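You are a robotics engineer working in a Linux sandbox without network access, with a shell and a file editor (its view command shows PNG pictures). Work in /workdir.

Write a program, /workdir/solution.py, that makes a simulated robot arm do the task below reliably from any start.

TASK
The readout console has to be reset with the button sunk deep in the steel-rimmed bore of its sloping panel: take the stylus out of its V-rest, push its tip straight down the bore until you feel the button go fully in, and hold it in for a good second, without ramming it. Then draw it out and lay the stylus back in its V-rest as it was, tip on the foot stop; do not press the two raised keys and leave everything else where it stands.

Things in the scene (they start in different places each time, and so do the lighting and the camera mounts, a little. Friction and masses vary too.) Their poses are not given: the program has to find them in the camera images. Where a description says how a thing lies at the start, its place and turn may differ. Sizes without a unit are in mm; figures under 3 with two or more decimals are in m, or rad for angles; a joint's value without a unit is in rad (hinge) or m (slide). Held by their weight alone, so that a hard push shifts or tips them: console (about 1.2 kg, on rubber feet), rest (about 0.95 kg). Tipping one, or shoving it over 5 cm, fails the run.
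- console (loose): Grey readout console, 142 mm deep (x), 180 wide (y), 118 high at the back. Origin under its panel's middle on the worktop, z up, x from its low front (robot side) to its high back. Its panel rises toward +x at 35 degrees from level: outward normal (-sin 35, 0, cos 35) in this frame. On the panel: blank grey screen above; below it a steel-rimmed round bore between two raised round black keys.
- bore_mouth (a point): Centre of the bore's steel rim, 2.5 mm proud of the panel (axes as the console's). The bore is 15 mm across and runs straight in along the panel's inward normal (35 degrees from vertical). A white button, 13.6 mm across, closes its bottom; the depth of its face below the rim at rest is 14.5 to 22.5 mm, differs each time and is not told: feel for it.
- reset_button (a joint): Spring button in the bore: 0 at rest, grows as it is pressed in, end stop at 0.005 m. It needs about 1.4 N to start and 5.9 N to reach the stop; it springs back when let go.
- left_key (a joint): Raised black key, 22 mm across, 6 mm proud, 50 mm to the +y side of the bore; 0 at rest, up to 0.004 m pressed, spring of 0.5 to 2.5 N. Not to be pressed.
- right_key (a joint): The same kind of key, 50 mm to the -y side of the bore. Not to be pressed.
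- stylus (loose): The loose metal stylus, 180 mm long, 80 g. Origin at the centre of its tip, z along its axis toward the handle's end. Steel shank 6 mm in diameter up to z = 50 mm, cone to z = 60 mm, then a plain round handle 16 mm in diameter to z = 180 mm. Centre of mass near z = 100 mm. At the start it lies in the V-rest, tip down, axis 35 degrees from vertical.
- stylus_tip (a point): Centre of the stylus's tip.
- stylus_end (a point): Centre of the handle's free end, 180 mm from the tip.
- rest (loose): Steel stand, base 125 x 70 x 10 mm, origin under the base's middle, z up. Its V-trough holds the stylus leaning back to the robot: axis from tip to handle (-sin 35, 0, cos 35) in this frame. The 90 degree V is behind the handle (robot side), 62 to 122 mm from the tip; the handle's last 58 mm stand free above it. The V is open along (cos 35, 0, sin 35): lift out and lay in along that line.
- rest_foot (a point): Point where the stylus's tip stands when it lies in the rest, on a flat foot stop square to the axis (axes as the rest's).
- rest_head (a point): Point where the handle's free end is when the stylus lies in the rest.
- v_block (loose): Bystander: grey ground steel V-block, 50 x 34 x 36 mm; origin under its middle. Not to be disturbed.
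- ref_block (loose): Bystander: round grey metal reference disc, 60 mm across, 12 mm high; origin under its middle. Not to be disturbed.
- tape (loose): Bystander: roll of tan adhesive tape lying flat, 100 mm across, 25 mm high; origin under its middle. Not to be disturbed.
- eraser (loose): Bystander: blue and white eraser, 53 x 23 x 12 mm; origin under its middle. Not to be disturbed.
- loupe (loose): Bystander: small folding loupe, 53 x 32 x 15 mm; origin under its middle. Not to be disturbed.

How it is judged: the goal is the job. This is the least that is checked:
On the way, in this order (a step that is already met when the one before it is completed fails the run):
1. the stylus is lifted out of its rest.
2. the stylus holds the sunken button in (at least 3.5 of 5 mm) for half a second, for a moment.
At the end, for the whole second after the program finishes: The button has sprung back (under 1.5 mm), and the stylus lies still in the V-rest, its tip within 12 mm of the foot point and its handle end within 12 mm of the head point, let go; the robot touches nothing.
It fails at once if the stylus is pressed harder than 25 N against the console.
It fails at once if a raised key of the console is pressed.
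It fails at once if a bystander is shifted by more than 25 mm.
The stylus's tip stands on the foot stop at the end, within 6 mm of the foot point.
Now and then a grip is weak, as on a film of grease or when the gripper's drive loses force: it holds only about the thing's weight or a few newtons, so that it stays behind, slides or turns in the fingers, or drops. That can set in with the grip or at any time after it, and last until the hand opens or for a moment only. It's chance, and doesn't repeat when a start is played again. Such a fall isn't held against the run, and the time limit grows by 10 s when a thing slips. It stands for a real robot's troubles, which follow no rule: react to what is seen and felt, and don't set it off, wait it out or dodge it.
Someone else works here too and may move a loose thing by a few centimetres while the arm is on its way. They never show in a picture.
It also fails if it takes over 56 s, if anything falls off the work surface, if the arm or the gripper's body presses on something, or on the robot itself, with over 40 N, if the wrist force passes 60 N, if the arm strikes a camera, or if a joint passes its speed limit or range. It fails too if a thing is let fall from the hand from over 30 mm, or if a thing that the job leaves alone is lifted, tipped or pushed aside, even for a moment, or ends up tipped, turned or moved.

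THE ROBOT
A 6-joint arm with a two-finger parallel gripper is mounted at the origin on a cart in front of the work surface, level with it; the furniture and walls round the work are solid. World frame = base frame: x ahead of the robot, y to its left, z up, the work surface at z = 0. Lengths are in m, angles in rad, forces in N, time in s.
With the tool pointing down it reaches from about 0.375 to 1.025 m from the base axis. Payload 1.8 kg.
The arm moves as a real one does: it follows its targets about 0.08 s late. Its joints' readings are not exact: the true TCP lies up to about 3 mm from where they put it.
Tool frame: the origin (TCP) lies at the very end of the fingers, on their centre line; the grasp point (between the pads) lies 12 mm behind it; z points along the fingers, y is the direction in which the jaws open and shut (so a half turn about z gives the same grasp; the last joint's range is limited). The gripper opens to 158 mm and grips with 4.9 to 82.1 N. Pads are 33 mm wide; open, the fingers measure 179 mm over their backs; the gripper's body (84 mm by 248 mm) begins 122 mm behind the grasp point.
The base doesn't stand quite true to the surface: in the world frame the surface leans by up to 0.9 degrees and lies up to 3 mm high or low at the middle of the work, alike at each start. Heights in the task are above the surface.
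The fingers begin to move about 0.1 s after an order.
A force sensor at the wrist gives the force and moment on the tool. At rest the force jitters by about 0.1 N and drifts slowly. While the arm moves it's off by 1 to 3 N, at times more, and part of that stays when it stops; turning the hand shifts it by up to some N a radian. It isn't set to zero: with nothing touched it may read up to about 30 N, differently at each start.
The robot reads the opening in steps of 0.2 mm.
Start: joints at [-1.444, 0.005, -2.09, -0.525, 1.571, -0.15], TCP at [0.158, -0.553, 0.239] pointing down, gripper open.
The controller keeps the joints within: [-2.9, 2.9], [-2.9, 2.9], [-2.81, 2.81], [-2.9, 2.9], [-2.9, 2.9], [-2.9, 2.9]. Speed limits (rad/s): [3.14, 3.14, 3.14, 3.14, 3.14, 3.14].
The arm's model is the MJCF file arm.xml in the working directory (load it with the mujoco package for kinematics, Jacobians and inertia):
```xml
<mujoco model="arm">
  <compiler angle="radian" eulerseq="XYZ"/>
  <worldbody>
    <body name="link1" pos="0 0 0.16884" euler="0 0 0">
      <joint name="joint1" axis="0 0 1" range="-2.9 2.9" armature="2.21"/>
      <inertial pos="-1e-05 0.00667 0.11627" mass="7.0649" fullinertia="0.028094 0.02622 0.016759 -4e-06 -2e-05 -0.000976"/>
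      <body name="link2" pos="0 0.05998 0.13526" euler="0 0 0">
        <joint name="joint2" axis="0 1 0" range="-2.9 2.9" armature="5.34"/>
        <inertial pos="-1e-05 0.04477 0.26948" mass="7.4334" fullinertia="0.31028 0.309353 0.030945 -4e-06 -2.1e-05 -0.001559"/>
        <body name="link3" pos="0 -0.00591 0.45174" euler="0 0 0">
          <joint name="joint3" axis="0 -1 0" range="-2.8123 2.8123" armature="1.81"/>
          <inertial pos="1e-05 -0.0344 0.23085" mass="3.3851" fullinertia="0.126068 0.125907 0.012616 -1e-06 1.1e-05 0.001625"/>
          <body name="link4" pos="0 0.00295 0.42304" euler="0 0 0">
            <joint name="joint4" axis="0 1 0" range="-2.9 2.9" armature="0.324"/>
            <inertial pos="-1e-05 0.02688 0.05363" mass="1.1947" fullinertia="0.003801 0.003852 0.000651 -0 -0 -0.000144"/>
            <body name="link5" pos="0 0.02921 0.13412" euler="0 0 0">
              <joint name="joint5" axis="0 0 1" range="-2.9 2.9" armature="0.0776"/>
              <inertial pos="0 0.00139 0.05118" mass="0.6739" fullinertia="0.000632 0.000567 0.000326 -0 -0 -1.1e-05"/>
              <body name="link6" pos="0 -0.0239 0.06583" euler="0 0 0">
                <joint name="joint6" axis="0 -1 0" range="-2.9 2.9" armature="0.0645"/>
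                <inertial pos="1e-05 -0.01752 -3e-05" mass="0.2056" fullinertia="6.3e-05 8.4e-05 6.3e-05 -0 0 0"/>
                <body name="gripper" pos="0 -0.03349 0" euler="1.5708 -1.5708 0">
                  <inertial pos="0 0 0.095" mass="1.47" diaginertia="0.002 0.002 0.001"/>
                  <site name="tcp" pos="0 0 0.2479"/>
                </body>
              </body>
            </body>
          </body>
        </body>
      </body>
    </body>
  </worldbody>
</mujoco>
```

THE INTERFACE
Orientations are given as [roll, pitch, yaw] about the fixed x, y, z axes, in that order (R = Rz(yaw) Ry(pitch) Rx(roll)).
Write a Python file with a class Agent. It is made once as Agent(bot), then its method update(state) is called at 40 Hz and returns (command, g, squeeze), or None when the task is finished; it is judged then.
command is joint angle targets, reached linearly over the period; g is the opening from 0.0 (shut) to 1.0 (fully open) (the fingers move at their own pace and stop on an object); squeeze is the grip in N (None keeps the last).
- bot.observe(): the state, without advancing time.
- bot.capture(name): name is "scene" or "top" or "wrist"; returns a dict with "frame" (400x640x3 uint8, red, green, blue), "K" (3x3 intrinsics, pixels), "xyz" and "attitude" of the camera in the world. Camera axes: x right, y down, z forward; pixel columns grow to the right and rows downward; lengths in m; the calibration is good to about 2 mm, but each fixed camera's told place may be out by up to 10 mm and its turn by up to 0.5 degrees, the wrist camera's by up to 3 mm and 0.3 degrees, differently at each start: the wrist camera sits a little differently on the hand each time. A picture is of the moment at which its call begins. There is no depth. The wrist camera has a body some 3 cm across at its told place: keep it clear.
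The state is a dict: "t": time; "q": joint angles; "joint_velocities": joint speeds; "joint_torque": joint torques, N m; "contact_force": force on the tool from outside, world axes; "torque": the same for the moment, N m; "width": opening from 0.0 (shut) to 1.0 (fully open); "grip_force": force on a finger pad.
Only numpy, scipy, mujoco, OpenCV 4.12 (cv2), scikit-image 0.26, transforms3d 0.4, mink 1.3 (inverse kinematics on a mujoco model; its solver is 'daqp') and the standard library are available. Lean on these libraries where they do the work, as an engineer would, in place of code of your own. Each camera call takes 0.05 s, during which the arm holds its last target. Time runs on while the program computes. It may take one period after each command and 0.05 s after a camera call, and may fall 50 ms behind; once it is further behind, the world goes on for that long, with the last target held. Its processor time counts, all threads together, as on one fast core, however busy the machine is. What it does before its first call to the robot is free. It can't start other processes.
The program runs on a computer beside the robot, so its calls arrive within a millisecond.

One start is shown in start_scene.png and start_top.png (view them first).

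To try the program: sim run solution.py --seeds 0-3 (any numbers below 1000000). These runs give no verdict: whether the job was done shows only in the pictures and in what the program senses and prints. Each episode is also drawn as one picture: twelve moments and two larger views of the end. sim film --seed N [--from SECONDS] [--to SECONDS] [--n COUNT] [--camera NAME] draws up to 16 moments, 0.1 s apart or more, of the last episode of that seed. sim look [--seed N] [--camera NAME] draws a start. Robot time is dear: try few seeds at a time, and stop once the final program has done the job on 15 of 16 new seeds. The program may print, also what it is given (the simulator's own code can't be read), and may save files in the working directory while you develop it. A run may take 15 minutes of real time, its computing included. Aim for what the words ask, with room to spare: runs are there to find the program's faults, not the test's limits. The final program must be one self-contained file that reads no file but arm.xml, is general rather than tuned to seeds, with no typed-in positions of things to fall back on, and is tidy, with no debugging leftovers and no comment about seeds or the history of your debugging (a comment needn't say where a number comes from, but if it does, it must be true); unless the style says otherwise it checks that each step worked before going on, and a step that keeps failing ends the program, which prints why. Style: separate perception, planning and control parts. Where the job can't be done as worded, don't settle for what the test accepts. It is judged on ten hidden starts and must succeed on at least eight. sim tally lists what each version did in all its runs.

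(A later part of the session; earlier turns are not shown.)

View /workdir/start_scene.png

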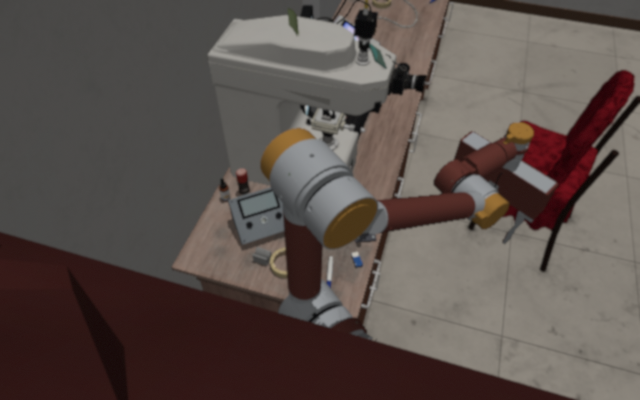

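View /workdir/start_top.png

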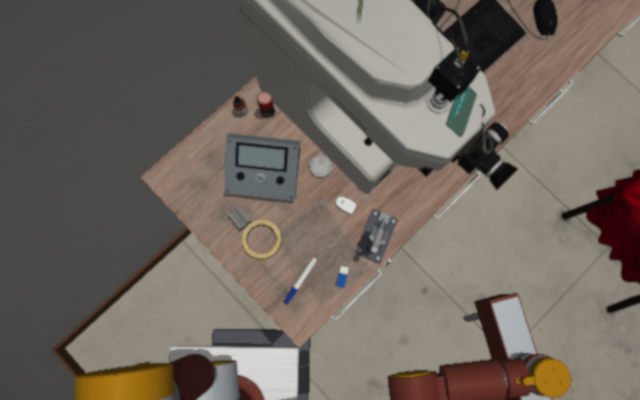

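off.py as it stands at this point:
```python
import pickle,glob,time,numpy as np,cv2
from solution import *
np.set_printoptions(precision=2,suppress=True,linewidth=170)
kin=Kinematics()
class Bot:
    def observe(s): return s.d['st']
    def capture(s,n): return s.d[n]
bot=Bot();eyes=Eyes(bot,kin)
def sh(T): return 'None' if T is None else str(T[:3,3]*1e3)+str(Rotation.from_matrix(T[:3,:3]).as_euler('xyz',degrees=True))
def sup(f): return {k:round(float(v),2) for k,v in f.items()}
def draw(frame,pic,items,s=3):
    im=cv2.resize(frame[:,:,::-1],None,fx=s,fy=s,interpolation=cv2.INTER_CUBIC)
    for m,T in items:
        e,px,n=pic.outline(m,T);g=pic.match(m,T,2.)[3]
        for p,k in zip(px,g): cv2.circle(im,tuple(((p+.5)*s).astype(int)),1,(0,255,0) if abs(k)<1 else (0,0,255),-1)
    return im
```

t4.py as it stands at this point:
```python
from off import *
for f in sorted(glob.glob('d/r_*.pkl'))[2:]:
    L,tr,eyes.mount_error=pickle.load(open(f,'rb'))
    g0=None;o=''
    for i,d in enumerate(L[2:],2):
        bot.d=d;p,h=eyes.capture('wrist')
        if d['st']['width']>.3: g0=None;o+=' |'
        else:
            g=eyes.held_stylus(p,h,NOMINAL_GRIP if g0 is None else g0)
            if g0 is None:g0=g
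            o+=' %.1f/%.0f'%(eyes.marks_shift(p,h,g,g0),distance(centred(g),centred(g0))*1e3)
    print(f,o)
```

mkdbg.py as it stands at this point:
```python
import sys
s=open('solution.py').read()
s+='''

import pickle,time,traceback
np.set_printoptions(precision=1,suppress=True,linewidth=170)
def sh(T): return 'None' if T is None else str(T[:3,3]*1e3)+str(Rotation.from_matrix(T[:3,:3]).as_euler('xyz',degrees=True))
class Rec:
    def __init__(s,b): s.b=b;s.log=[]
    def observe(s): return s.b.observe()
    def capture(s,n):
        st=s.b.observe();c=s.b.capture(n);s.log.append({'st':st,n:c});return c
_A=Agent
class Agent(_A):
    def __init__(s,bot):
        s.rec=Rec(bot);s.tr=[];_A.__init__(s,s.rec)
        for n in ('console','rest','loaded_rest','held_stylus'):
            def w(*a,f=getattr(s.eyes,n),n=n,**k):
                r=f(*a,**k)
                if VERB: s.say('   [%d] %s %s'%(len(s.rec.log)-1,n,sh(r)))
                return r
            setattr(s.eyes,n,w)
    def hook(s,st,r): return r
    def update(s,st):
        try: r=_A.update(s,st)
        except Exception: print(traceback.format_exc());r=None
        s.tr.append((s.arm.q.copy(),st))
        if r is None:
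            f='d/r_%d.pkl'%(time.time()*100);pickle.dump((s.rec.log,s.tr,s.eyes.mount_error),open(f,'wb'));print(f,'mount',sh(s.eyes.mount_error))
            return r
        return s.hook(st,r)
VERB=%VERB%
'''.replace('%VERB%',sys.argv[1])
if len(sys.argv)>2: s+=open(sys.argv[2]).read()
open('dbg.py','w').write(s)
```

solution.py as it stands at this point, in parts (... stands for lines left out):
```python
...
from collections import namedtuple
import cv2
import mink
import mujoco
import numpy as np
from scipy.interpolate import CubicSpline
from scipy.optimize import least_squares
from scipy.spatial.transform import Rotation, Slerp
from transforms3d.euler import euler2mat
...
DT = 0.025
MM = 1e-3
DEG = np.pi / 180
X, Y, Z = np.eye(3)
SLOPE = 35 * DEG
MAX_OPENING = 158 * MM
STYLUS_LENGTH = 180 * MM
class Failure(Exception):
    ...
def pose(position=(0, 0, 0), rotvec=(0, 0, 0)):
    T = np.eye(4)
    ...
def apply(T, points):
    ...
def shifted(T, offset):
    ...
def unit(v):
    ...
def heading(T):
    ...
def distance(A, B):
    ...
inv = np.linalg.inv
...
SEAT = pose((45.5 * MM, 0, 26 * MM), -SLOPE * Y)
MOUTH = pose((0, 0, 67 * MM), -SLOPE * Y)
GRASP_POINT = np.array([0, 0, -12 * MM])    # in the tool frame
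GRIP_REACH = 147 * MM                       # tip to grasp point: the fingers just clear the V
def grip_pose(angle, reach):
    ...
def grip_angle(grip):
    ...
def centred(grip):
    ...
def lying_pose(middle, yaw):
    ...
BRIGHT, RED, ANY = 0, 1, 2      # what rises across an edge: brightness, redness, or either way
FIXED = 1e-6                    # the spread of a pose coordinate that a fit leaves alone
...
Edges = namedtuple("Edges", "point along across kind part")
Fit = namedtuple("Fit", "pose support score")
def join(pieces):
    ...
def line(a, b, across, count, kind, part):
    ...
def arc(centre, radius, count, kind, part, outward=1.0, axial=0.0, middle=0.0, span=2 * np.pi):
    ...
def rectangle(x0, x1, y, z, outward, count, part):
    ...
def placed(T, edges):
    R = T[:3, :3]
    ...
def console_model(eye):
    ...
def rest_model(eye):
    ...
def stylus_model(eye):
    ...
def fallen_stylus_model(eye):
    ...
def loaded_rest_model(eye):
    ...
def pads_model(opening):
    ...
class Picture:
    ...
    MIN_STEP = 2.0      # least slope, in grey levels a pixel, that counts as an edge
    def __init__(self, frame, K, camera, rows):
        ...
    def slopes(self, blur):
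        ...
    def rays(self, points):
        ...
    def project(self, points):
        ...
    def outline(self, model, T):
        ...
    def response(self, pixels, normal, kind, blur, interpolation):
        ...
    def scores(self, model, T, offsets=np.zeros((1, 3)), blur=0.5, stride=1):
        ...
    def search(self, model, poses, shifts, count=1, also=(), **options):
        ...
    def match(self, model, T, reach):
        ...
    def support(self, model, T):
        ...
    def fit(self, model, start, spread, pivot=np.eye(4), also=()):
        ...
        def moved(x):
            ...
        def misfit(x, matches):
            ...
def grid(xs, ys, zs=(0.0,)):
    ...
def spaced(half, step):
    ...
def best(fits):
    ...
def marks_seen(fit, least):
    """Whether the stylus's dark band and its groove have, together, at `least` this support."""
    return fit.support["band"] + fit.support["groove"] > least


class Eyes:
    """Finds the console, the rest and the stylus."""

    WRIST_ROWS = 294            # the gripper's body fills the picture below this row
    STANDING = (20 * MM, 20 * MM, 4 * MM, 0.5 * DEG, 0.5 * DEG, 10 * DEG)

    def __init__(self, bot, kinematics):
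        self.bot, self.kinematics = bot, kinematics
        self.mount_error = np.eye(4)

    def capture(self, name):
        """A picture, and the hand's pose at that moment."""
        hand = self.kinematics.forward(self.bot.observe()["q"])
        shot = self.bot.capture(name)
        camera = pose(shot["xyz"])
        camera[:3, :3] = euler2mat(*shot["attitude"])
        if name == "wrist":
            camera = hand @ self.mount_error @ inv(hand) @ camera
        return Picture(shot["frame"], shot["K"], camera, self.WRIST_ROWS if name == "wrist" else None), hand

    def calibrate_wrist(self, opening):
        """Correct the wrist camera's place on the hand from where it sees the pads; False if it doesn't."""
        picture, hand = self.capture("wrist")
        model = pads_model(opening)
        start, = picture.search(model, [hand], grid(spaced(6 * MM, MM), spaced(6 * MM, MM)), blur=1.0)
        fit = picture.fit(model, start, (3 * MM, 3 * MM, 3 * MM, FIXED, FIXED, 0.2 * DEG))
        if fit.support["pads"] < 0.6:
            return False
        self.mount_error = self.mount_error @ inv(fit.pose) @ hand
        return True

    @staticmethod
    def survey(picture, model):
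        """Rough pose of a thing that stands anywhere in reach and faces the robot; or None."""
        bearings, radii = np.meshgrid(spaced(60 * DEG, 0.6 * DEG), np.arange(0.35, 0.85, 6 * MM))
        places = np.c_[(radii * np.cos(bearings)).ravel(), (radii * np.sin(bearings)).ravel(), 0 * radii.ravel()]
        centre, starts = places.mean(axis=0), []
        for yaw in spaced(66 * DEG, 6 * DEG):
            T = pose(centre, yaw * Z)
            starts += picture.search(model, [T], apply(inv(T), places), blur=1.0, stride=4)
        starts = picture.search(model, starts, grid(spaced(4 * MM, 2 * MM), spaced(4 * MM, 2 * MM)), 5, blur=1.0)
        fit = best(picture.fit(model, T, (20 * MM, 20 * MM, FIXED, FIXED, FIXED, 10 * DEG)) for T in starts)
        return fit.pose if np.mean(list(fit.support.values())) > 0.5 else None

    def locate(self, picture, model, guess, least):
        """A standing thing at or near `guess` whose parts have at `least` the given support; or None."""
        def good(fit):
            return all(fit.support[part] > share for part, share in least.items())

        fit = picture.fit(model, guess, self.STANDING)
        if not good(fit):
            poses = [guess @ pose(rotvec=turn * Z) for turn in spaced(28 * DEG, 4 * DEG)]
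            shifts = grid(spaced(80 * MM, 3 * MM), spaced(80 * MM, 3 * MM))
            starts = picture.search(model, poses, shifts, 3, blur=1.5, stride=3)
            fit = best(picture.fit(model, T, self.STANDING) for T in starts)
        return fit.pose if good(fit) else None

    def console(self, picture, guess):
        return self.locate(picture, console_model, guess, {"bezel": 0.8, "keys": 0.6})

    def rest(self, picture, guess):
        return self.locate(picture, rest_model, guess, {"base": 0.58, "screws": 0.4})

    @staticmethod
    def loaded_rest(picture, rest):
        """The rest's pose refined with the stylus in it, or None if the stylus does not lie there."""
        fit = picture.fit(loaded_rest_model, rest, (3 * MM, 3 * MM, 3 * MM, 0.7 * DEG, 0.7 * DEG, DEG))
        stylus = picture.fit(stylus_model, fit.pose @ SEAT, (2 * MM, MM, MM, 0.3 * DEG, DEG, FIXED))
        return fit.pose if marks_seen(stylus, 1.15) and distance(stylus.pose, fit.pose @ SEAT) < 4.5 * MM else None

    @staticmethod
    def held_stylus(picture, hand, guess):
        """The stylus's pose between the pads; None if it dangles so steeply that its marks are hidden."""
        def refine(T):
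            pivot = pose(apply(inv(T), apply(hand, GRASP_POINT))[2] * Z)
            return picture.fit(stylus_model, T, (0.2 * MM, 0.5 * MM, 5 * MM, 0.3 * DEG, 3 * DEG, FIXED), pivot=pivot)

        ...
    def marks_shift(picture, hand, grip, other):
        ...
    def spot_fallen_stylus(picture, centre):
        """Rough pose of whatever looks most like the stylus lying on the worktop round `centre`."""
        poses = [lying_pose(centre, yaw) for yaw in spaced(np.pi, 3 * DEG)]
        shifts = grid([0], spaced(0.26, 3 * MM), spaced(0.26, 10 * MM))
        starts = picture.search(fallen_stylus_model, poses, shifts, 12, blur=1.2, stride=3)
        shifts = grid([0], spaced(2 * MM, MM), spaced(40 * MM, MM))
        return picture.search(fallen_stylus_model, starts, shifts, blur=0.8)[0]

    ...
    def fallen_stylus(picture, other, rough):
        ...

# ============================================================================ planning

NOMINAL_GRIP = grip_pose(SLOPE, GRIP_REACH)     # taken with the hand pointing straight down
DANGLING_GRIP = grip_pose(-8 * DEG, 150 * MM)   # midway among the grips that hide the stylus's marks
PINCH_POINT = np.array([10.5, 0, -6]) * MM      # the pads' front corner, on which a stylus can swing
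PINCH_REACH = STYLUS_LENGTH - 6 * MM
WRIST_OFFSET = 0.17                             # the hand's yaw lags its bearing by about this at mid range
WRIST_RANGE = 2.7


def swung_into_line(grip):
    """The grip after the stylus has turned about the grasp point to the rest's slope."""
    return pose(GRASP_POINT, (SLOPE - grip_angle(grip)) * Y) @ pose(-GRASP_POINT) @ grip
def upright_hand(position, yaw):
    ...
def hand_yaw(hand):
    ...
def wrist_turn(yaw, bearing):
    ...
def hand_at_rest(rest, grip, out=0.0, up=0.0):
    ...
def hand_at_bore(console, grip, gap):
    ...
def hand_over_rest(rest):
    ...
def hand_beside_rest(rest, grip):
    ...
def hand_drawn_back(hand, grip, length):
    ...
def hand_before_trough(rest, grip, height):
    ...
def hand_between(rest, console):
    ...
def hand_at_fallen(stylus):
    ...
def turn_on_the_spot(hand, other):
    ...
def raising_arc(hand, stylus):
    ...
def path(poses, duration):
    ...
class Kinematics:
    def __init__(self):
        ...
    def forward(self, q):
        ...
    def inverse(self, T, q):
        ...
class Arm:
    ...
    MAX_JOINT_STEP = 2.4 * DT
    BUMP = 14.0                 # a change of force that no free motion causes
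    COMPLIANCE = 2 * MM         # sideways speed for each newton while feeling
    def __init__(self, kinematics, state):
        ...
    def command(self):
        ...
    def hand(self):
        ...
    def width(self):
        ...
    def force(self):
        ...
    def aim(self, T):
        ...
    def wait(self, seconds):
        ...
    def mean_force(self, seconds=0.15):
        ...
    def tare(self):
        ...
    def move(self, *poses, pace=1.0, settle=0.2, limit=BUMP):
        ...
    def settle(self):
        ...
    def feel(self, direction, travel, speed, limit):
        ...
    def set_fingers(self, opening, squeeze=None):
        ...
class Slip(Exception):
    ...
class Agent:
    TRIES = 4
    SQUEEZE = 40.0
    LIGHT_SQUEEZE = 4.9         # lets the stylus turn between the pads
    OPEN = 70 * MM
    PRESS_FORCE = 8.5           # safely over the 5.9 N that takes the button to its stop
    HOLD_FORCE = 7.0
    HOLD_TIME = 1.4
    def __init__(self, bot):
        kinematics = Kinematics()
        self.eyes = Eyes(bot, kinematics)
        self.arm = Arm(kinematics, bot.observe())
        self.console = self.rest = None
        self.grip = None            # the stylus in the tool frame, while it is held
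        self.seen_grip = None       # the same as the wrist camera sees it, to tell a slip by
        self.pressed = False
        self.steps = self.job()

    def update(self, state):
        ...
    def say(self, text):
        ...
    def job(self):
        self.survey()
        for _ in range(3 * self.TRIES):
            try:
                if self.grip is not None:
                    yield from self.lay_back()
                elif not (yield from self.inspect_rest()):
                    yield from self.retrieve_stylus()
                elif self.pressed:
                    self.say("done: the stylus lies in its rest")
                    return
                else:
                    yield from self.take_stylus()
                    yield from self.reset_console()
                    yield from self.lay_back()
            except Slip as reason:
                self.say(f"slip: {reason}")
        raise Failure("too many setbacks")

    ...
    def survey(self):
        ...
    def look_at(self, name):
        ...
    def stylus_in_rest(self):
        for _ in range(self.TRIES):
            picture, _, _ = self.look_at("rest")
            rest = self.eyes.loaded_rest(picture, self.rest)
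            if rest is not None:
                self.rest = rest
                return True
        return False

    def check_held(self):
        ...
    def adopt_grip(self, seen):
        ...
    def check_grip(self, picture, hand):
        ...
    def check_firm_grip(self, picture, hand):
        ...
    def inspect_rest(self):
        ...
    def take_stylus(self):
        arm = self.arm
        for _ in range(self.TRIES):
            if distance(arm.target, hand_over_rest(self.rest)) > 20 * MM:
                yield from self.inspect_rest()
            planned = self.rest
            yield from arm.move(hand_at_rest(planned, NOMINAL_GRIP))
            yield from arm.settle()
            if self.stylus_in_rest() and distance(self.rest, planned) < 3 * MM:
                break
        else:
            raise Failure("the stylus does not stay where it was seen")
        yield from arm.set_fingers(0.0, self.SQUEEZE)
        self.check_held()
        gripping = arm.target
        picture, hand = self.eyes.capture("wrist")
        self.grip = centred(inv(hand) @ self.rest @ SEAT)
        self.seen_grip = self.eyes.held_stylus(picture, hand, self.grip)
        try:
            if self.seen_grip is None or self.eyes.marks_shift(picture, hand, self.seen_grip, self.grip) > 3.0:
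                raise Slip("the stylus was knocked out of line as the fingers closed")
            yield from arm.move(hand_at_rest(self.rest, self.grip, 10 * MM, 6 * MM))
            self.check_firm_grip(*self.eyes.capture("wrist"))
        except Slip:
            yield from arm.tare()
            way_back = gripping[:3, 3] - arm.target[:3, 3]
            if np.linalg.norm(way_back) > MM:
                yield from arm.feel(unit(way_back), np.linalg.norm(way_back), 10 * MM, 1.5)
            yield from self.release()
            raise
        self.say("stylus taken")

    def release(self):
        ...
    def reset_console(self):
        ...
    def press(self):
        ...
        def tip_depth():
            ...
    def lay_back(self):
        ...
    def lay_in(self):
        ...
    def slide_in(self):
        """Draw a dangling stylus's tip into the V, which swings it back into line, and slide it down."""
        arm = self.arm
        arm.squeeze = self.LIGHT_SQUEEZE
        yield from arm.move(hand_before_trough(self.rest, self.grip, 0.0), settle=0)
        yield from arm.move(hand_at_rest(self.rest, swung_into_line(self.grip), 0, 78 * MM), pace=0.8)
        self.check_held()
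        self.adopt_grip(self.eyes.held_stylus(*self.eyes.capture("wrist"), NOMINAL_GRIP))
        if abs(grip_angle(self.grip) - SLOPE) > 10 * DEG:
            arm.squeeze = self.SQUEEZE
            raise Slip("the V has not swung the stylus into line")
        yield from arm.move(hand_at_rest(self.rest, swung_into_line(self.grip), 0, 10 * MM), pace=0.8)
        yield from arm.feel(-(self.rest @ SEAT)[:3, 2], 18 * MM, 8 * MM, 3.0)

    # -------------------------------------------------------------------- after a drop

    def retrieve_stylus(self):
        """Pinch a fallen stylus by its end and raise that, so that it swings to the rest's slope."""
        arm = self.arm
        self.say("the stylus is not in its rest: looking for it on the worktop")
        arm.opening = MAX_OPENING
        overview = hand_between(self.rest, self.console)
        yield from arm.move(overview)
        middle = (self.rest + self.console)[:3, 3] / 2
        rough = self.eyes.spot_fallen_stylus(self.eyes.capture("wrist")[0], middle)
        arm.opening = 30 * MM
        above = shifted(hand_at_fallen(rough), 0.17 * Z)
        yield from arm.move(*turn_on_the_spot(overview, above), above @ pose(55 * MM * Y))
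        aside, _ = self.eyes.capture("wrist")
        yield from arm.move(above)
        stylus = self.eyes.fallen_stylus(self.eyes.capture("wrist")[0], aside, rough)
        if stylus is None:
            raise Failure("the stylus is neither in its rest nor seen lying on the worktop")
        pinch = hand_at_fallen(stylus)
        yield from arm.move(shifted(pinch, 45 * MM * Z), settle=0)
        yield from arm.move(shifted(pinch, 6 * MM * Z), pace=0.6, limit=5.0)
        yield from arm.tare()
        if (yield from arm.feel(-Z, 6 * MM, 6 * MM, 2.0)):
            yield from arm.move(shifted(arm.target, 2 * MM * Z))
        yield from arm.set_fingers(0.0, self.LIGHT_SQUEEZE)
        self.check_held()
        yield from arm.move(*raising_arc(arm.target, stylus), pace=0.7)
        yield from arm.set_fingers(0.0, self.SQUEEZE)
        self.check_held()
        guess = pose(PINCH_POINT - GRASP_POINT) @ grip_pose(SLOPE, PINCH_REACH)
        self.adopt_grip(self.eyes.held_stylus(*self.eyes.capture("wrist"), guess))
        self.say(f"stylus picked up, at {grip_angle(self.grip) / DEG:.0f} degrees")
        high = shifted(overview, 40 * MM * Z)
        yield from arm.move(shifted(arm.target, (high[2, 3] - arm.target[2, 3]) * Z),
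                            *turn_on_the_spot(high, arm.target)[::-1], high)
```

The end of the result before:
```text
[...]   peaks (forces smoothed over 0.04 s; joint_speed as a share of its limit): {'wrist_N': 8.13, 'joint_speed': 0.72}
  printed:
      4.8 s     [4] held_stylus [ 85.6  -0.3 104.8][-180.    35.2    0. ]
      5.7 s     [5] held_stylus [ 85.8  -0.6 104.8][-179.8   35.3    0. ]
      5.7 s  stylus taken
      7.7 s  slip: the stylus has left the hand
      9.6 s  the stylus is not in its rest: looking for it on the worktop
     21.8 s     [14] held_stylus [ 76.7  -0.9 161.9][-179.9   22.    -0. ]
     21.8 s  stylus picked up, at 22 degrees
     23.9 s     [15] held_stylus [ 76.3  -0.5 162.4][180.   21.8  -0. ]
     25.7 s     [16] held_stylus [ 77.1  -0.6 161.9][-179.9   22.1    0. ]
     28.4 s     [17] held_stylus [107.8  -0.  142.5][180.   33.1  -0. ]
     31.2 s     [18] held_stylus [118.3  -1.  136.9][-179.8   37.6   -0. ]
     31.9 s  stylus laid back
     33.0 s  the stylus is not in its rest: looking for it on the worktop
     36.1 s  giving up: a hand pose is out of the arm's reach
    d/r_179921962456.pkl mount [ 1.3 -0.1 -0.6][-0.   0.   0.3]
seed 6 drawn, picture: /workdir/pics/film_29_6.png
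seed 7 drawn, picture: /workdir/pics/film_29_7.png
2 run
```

```bash
cd /workdir; python - <<'E'
from off import *
L,tr,_=pickle.load(open('d/r_179921954227.pkl','rb'))
z=None
for q,s in tr[-30::2]:
        if z is None:z=s['contact_force']
        print('%.2f'%s['t'],s['contact_force']-z,'%.1f %.1f'%(s['width']*158,s['grip_force']),kin.forward(s['q'])[:3,3]*1e3)
a=[L[i]['wrist']['frame'][:300,160:480,::-1] for i in (-2,-1)]
L,tr,_=pickle.load(open('d/r_179921962456.pkl','rb'))
b=[L[i]['wrist']['frame'][:300,160:480,::-1] for i in (13,14,17,18,19,-1)]
a+=b
cv2.imwrite('m.png',cv2.resize(np.vstack([np.hstack(a[:4]),np.hstack(a[4:])]),None,fx=1.5,fy=1.5,interpolation=cv2.INTER_CUBIC))
E
```

View /workdir/m.png

View /workdir/pics/film_29_6.png

```text
16.17 [0. 0. 0.] 30.1 0.0 [343.26 -51.29  50.97]
16.22 [-0.24 -0.42  0.05] 30.1 0.0 [342.84 -51.27  50.76]
16.27 [-0.03  0.11 -0.12] 30.1 0.0 [342.8  -51.07  50.64]
16.32 [ 0.11 -0.31  0.02] 30.1 0.0 [342.95 -51.22  50.26]
16.37 [ 0.03 -0.27  0.23] 30.1 0.0 [342.91 -51.2   49.36]
16.42 [ 0.44  0.36 -0.14] 30.1 0.0 [342.65 -51.08  47.97]
16.47 [ 0.32 -0.19 -0.22] 30.1 0.0 [342.32 -51.3   46.22]
16.52 [0.24 0.15 0.18] 30.1 0.0 [342.16 -51.3   44.21]
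16.57 [ 0.57 -0.14 -0.24] 30.1 0.0 [341.99 -51.43  41.95]
16.62 [ 0.12 -0.46 -0.5 ] 30.1 0.0 [341.87 -51.48  39.45]
16.67 [ 0.51 -0.28 -0.05] 30.1 0.0 [341.74 -51.52  36.79]
16.72 [ 0.45 -0.57  0.12] 30.1 0.0 [341.62 -51.56  34.  ]
16.77 [ 0.22 -0.58 -0.81] 30.1 0.0 [341.53 -51.58  31.17]
16.82 [ 0.14  0.02 -0.46] 30.1 0.0 [341.47 -51.59  28.35]
16.87 [-1.16  0.84  3.53] 30.1 2.4 [341.42 -51.6   25.61]
```

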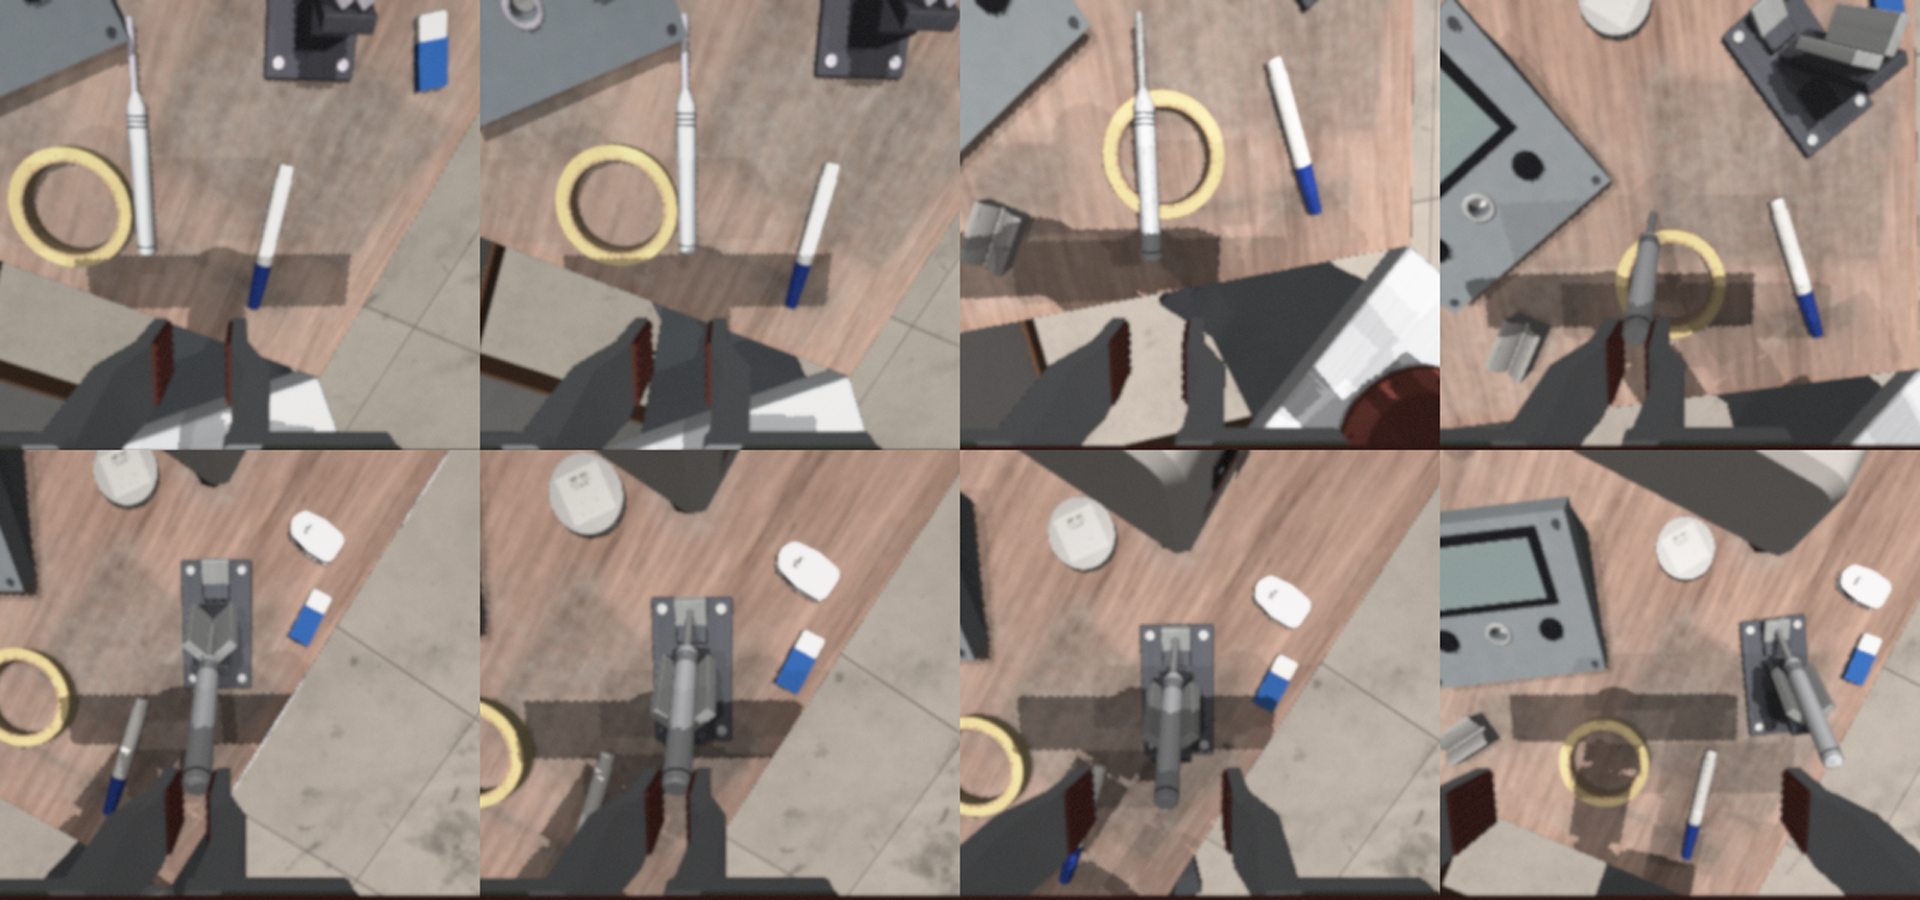

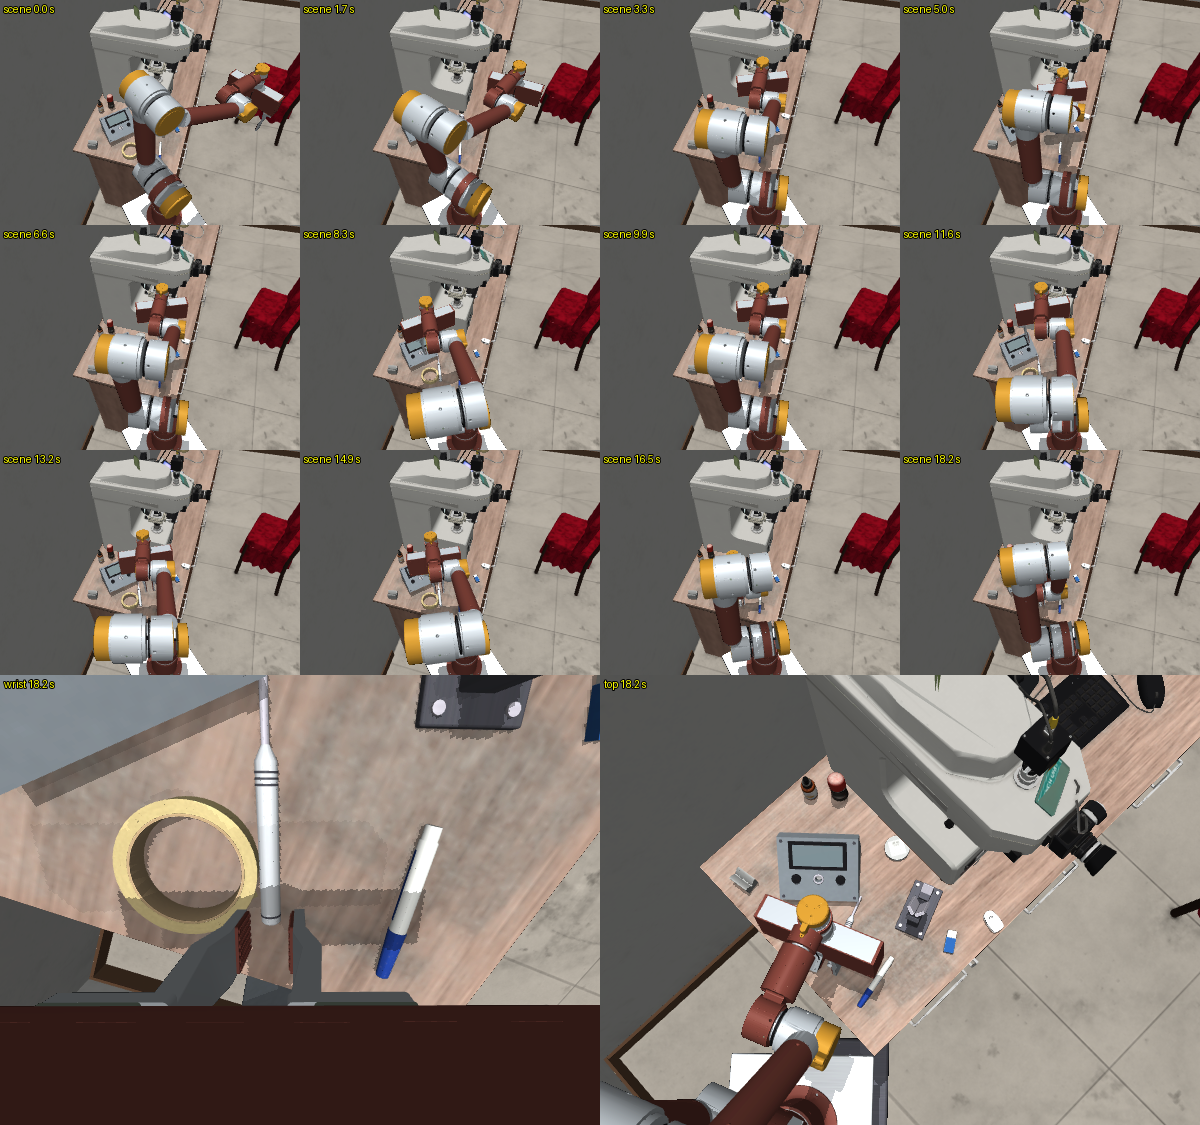

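```bash
cd /workdir; python - <<'E'
s=open('solution.py').read()
a=s.index('    def loaded_rest(picture');b=s.index('    @staticmethod\n    def held_stylus')
s=s[:a]+'''    def loaded_rest(picture, rest):
        """The poses of the rest and of the stylus in it, which may lie askew; None if it is not there."""
        edge = pose(122 * MM * Z)
        poses = [rest @ SEAT @ edge @ pose(rotvec=-tilt * Y) @ inv(edge) for tilt in np.arange(-3, 8) * DEG]
        starts = picture.search(stylus_model, poses, grid([0], spaced(2 * MM, MM), np.arange(-1, 12) * MM), 2)
        spread = (0.2 * MM, MM, 2 * MM, 0.3 * DEG, DEG, FIXED)
        stylus = best(picture.fit(stylus_model, T, spread, edge) for T in starts)
        both = picture.fit(loaded_rest_model, rest, (3 * MM, 3 * MM, 3 * MM, 0.7 * DEG, 0.7 * DEG, DEG))
        if marks_seen(both, 1.5):
            return both.pose, both.pose @ SEAT
        return (rest, stylus.pose) if marks_seen(stylus, 1.15) else None

'''+s[b:]
s=s.replace('''            rest = self.eyes.loaded_rest(picture, self.rest)
            if rest is not None:
                self.rest = rest
                return True''','''            found = self.eyes.loaded_rest(picture, self.rest)
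            if found is not None:
                self.rest, self.stylus = found
                return True''')
s=s.replace("self.grip = centred(inv(hand) @ self.rest @ SEAT)","self.grip = centred(inv(hand) @ self.stylus)")
s=s.replace('''        self.console = self.rest = None
''','''        self.console = self.rest = None
        self.stylus = None          # as last seen in the rest
''')
s=s.replace('''                elif self.pressed:
                    self.say("done: the stylus lies in its rest")
                    return
                else:
                    yield from self.take_stylus()
                    yield from self.reset_console()
''','''                elif self.pressed and distance(self.stylus, self.rest @ SEAT) < 4.5 * MM:
                    self.say("done: the stylus lies in its rest")
                    return
                else:
                    yield from self.take_stylus()
                    if not self.pressed:
                        yield from self.reset_console()
''')
s=s.replace("aligned","aligned")
s=s.replace("swung_into_line(self.grip), 0, 10 * MM), pace=0.8)","swung_into_line(self.grip), 2 * MM, 10 * MM), pace=0.8)")
s=s.replace('''        """Rough pose of whatever looks most like the stylus lying on the worktop round `centre`."""''','''        """Rough pose of the stylus lying on the worktop round `centre`; or None."""''')
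s=s.replace('''        return picture.search(fallen_stylus_model, starts, shifts, blur=0.8)[0]
''','''        starts = picture.search(fallen_stylus_model, starts, shifts, 4, blur=0.8)
        spread = (FIXED, 5 * MM, 5 * MM, 3 * DEG, FIXED, FIXED)
        fit = best(picture.fit(fallen_stylus_model, T, spread) for T in starts)
        return fit.pose if min(fit.support["handle"], fit.support["shank"]) > 0.5 else None
''')
a=s.index('    def retrieve_stylus')
s=s[:a]+'''    def retrieve_stylus(self):
        """Pinch a fallen stylus by its end and raise that, so that it swings to the rest's slope."""
        arm = self.arm
        self.say("the stylus is not in its rest: looking for it on the worktop")
        overview = hand_between(self.rest, self.console)
        stylus = yield from self.find_fallen_stylus(overview)
        yield from self.lower_fingers(hand_at_fallen(stylus))
        yield from arm.set_fingers(0.0, self.LIGHT_SQUEEZE)
        if arm.width() < 10 * MM:
            raise Failure("the fingers missed the fallen stylus")
        yield from arm.move(*raising_arc(arm.target, stylus), pace=0.8, settle=0)
        yield from arm.set_fingers(0.0, self.SQUEEZE)
        self.check_held()
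        self.adopt_grip(self.eyes.held_stylus(*self.eyes.capture("wrist"), PINCH_GRIP))
        self.say("stylus picked up")
        high = shifted(overview, 40 * MM * Z)
        lifted = shifted(arm.target, (high[2, 3] - arm.target[2, 3]) * Z)
        yield from arm.move(lifted, *turn_on_the_spot(high, lifted)[::-1], high)

    def find_fallen_stylus(self, overview):
        arm = self.arm
        arm.opening = MAX_OPENING
        yield from arm.move(overview)
        middle = (self.rest + self.console)[:3, 3] / 2
        rough = self.eyes.spot_fallen_stylus(self.eyes.capture("wrist")[0], middle)
        if rough is None:
            raise Failure("the stylus is neither in its rest nor seen lying on the worktop")
        arm.opening = 28 * MM
        above = shifted(hand_at_fallen(rough), 0.17 * Z)
        yield from arm.move(*turn_on_the_spot(overview, above), above @ pose(55 * MM * Y))
        aside, _ = self.eyes.capture("wrist")
        yield from arm.move(above)
        stylus = self.eyes.fallen_stylus(self.eyes.capture("wrist")[0], aside, rough)
        if stylus is None:
            raise Failure("a closer look does not show the fallen stylus")
        return stylus

    def lower_fingers(self, pinch):
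        """Feel down to `pinch`, a little to either side of it if a finger lands on something."""
        arm = self.arm
        for side in (0, 4.5 * MM, -4.5 * MM):
            yield from arm.move(shifted(pinch @ pose(side * Y), 28 * MM * Z))
            yield from arm.tare()
            touched = yield from arm.feel(-Z, 28 * MM, 16 * MM, 2.0)
            if arm.target[2, 3] < pinch[2, 3] + 3 * MM:
                yield from arm.move(shifted(arm.target, (3 * MM if touched else 0) * Z), settle=0)
                return
        raise Failure("something is in the way of the fingers beside the fallen stylus")
'''
s=s.replace('''WRIST_OFFSET = 0.17''','''PINCH_GRIP = pose(PINCH_POINT - GRASP_POINT) @ grip_pose(SLOPE, PINCH_REACH)
WRIST_OFFSET = 0.17''')
open('solution.py','w').write(s)
d=open('mkdbg.py').read().replace("def sh(T): return","def sh(T): return sh(inv(T[0]@SEAT)@T[1]) if isinstance(T,tuple) else");open('mkdbg.py','w').write(d)
E
cat > t4.py <<'E'
from off import *
for f in sorted(glob.glob('d/r_*.pkl')):
    L,tr,eyes.mount_error=pickle.load(open(f,'rb'));bot.d=L[1];p,_=eyes.capture('top');r=eyes.survey(p,rest_model);o=''
    for i,d in enumerate(L[2:],2):
        bot.d=d;p,h=eyes.capture('wrist')
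        if .35<d['st']['width']<.5:
            r2=eyes.rest(p,r)
            if r2 is None: o+=' norest';continue
            l=eyes.loaded_rest(p,r2);o+=' None' if l is None else ' %.1f'%(distance(l[0]@SEAT,l[1])*1e3)
    print(f,o)
E
OMP_NUM_THREADS=1 python t4.py &
python mkdbg.py 1 hB.py; sim run dbg.py --seeds 6-7 | grep -v "\] rest\|\] console"; wait
```

```text
d/r_179921746851.pkl  0.0
d/r_179921747290.pkl  0.0 0.0
d/r_179921753620.pkl  0.0 0.0 1.8
d/r_179921754223.pkl  0.0 None 3.8
d/r_179921768112.pkl  0.0 0.0 0.0
d/r_179921768322.pkl  0.0 0.0 0.0
d/r_179921769358.pkl  0.0 0.0 0.0
d/r_179921771027.pkl  0.0 0.0 4.1
d/r_179921776822.pkl  0.0 0.0 0.0
d/r_179921777961.pkl  0.0 0.0 3.5
d/r_179921779377.pkl  0.0 1.6 0.0
d/r_179921783643.pkl  0.0 0.0 6.0 0.0 3.6 5.6
d/r_179921834091.pkl  0.0 0.0 0.0
d/r_179921835462.pkl  0.0 0.0 0.0
d/r_179921835665.pkl  0.0 0.0 0.0
d/r_179921843069.pkl  0.0 0.0 0.0 0.0 0.0 0.0 0.0
d/r_179921859326.pkl  0.0 0.0 0.0 0.0 0.0
d/r_179921871480.pkl  0.0 0.0 None None None None
d/r_179921887782.pkl  0.0 0.0
d/r_179921925588.pkl  0.0 0.0 0.0 3.4 0.0
d/r_179921928454.pkl  0.0 0.0 0.0 0.0 0.0 0.0 0.0
d/r_179921939282.pkl  0.0 0.0 None None None None
d/r_179921939737.pkl  0.0 0.0 None None None None
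d/r_179921954227.pkl  0.0 0.0 None None None None
d/r_179921962456.pkl  0.0 0.0 None None None None 5.4 5.1 5.6 5.3
seed 6: stopped at 56.00 s: out of time (56.0 s, 2.41 s of it while the program computed)
  peaks (forces smoothed over 0.04 s; joint_speed as a share of its limit): {'wrist_N': 10.96, 'joint_speed': 0.36}
  printed:
      3.1 s     [2] loaded_rest [ 0. -0. -0.][-0.  0. -0.]
      4.3 s     [3] loaded_rest [-0.  0. -0.][0. 0. 0.]
      4.8 s     [4] held_stylus [ 84.9   0.3 106.8][179.9  35.1  -0. ]
      5.7 s     [5] held_stylus [ 84.9   1.1 106.8][179.7  35.1  -0. ]
      5.7 s  stylus taken
      7.8 s  slip: the stylus has left the hand
      9.7 s     [7] loaded_rest None
      9.7 s     [8] loaded_rest None
      9.7 s     [9] loaded_rest None
      9.7 s     [10] loaded_rest None
      9.7 s  the stylus is not in its rest: looking for it on the worktop
     22.5 s     [14] held_stylus [109.7  -1.4 140.8][-179.9   34.1   -0. ]
     22.5 s  stylus picked up
     24.3 s     [15] held_stylus [107.8  -2.5 141.9][-179.    33.4   -0. ]
     26.1 s     [16] held_stylus [107.7  -4.1 142.1][-178.5   33.4   -0. ]
     27.2 s     [17] held_stylus [107.9  -3.6 142. ][-179.4   33.4   -0. ]
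     33.0 s     [19] held_stylus [127.8  -1.1 133.1][-179.7   42.2    0. ]
     33.0 s  slip: the stylus has not settled into the V
     33.0 s     [20] held_stylus [127.8  -1.4 133. ][-179.5   42.3    0. ]
     34.6 s     [21] held_stylus [114.2  -3.2 145.5][-179.1   36.8   -0. ]
     34.6 s  slip: the stylus has moved in the fingers
     34.6 s     [22] held_stylus [114.6  -3.3 145.2][-179.    36.9   -0. ]
     35.7 s     [23] held_stylus [113.2  -3.7 146.4][-178.9   36.4   -0. ]
     36.9 s     [24] held_stylus [113.3  -4.2 146.3][-178.8   36.5   -0. ]
     42.4 s     [26] held_stylus [122.5  -0.6 138.1][-179.8   40.1    0. ]
     43.1 s  stylus laid back
     44.2 s     [27] loaded_rest [ 5.8 -0.9  1.4][ 0.4 -2.7 -0. ]
     45.4 s     [28] loaded_rest [ 6.  -1.   1.3][ 0.2 -2.8 -0. ]
     45.8 s     [29] held_stylus [ 89.1   0.9 103.8][179.7  38.   -0. ]
     46.8 s     [30] held_stylus [ 89.2   0.9 103.6][179.7  38.1  -0. ]
     46.8 s  stylus taken
     48.9 s     [31] held_stylus [ 89.4   0.4 103.6][179.8  38.1  -0. ]
     50.1 s     [32] held_stylus [ 89.2   0.5 103.9][179.8  38.   -0. ]
     56.0 s  held 11.2 N, 19.7 mm deep, 5.5 mm past first touch
seed 7: ran (31.84 s, 1.17 s of it while the program computed)
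  peaks (forces smoothed over 0.04 s; joint_speed as a share of its limit): {'wrist_N': 10.72, 'joint_speed': 0.31}
  printed:
      3.0 s     [2] loaded_rest [-0.  0.  0.][-0.  0.  0.]
      4.3 s     [3] loaded_rest [-0.  0.  0.][0. 0. 0.]
      4.7 s     [4] held_stylus [ 85.4  -0.3 105.2][-179.9   35.2    0. ]
      5.6 s     [5] held_stylus [ 86.7  -0.1 106.8][179.9  35.2   0. ]
      7.6 s  slip: the stylus has moved in the fingers
      8.8 s     [6] loaded_rest [3.4 0.7 0.9][ 0.3 -1.6 -0. ]
     10.0 s     [7] loaded_rest [3.4 0.4 0.9][ 0.3 -1.6  0. ]
     10.5 s     [8] held_stylus [ 87.1  -0.3 103.9][180.   36.4   0. ]
     11.5 s     [9] held_stylus [ 87.5  -0.6 103.7][-179.9   36.6    0. ]
     11.5 s  stylus taken
     13.4 s     [10] held_stylus [ 87.2   0.3 103.8][179.8  36.5  -0. ]
     14.6 s     [11] held_stylus [ 86.9  -1.1 103.9][-179.7   36.4   -0. ]
     20.7 s  held 11.3 N, 21.8 mm deep, 5.5 mm past first touch
     22.1 s     [17] held_stylus [ 87.2  -1.1 103.8][-179.7   36.5    0. ]
     24.1 s     [18] held_stylus [ 87.2   0.  103.8][179.9  36.5  -0. ]
     25.3 s     [19] held_stylus [ 87.1  -1.  103.9][-179.8   36.4    0. ]
     28.6 s     [21] held_stylus [ 87.8  -1.  103.3][-179.7   36.8    0. ]
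     29.3 s  stylus laid back
     30.5 s     [22] loaded_rest [-0.  0.  0.][ 0.  0. -0.]
     30.5 s  done: the stylus lies in its rest
    d/r_179921980987.pkl mount [ 1.3 -0.1 -0.6][-0.   0.   0.3]
seed 6 drawn, picture: /workdir/pics/film_31_6.png
seed 7 drawn, picture: /workdir/pics/film_31_7.png
2 run
```

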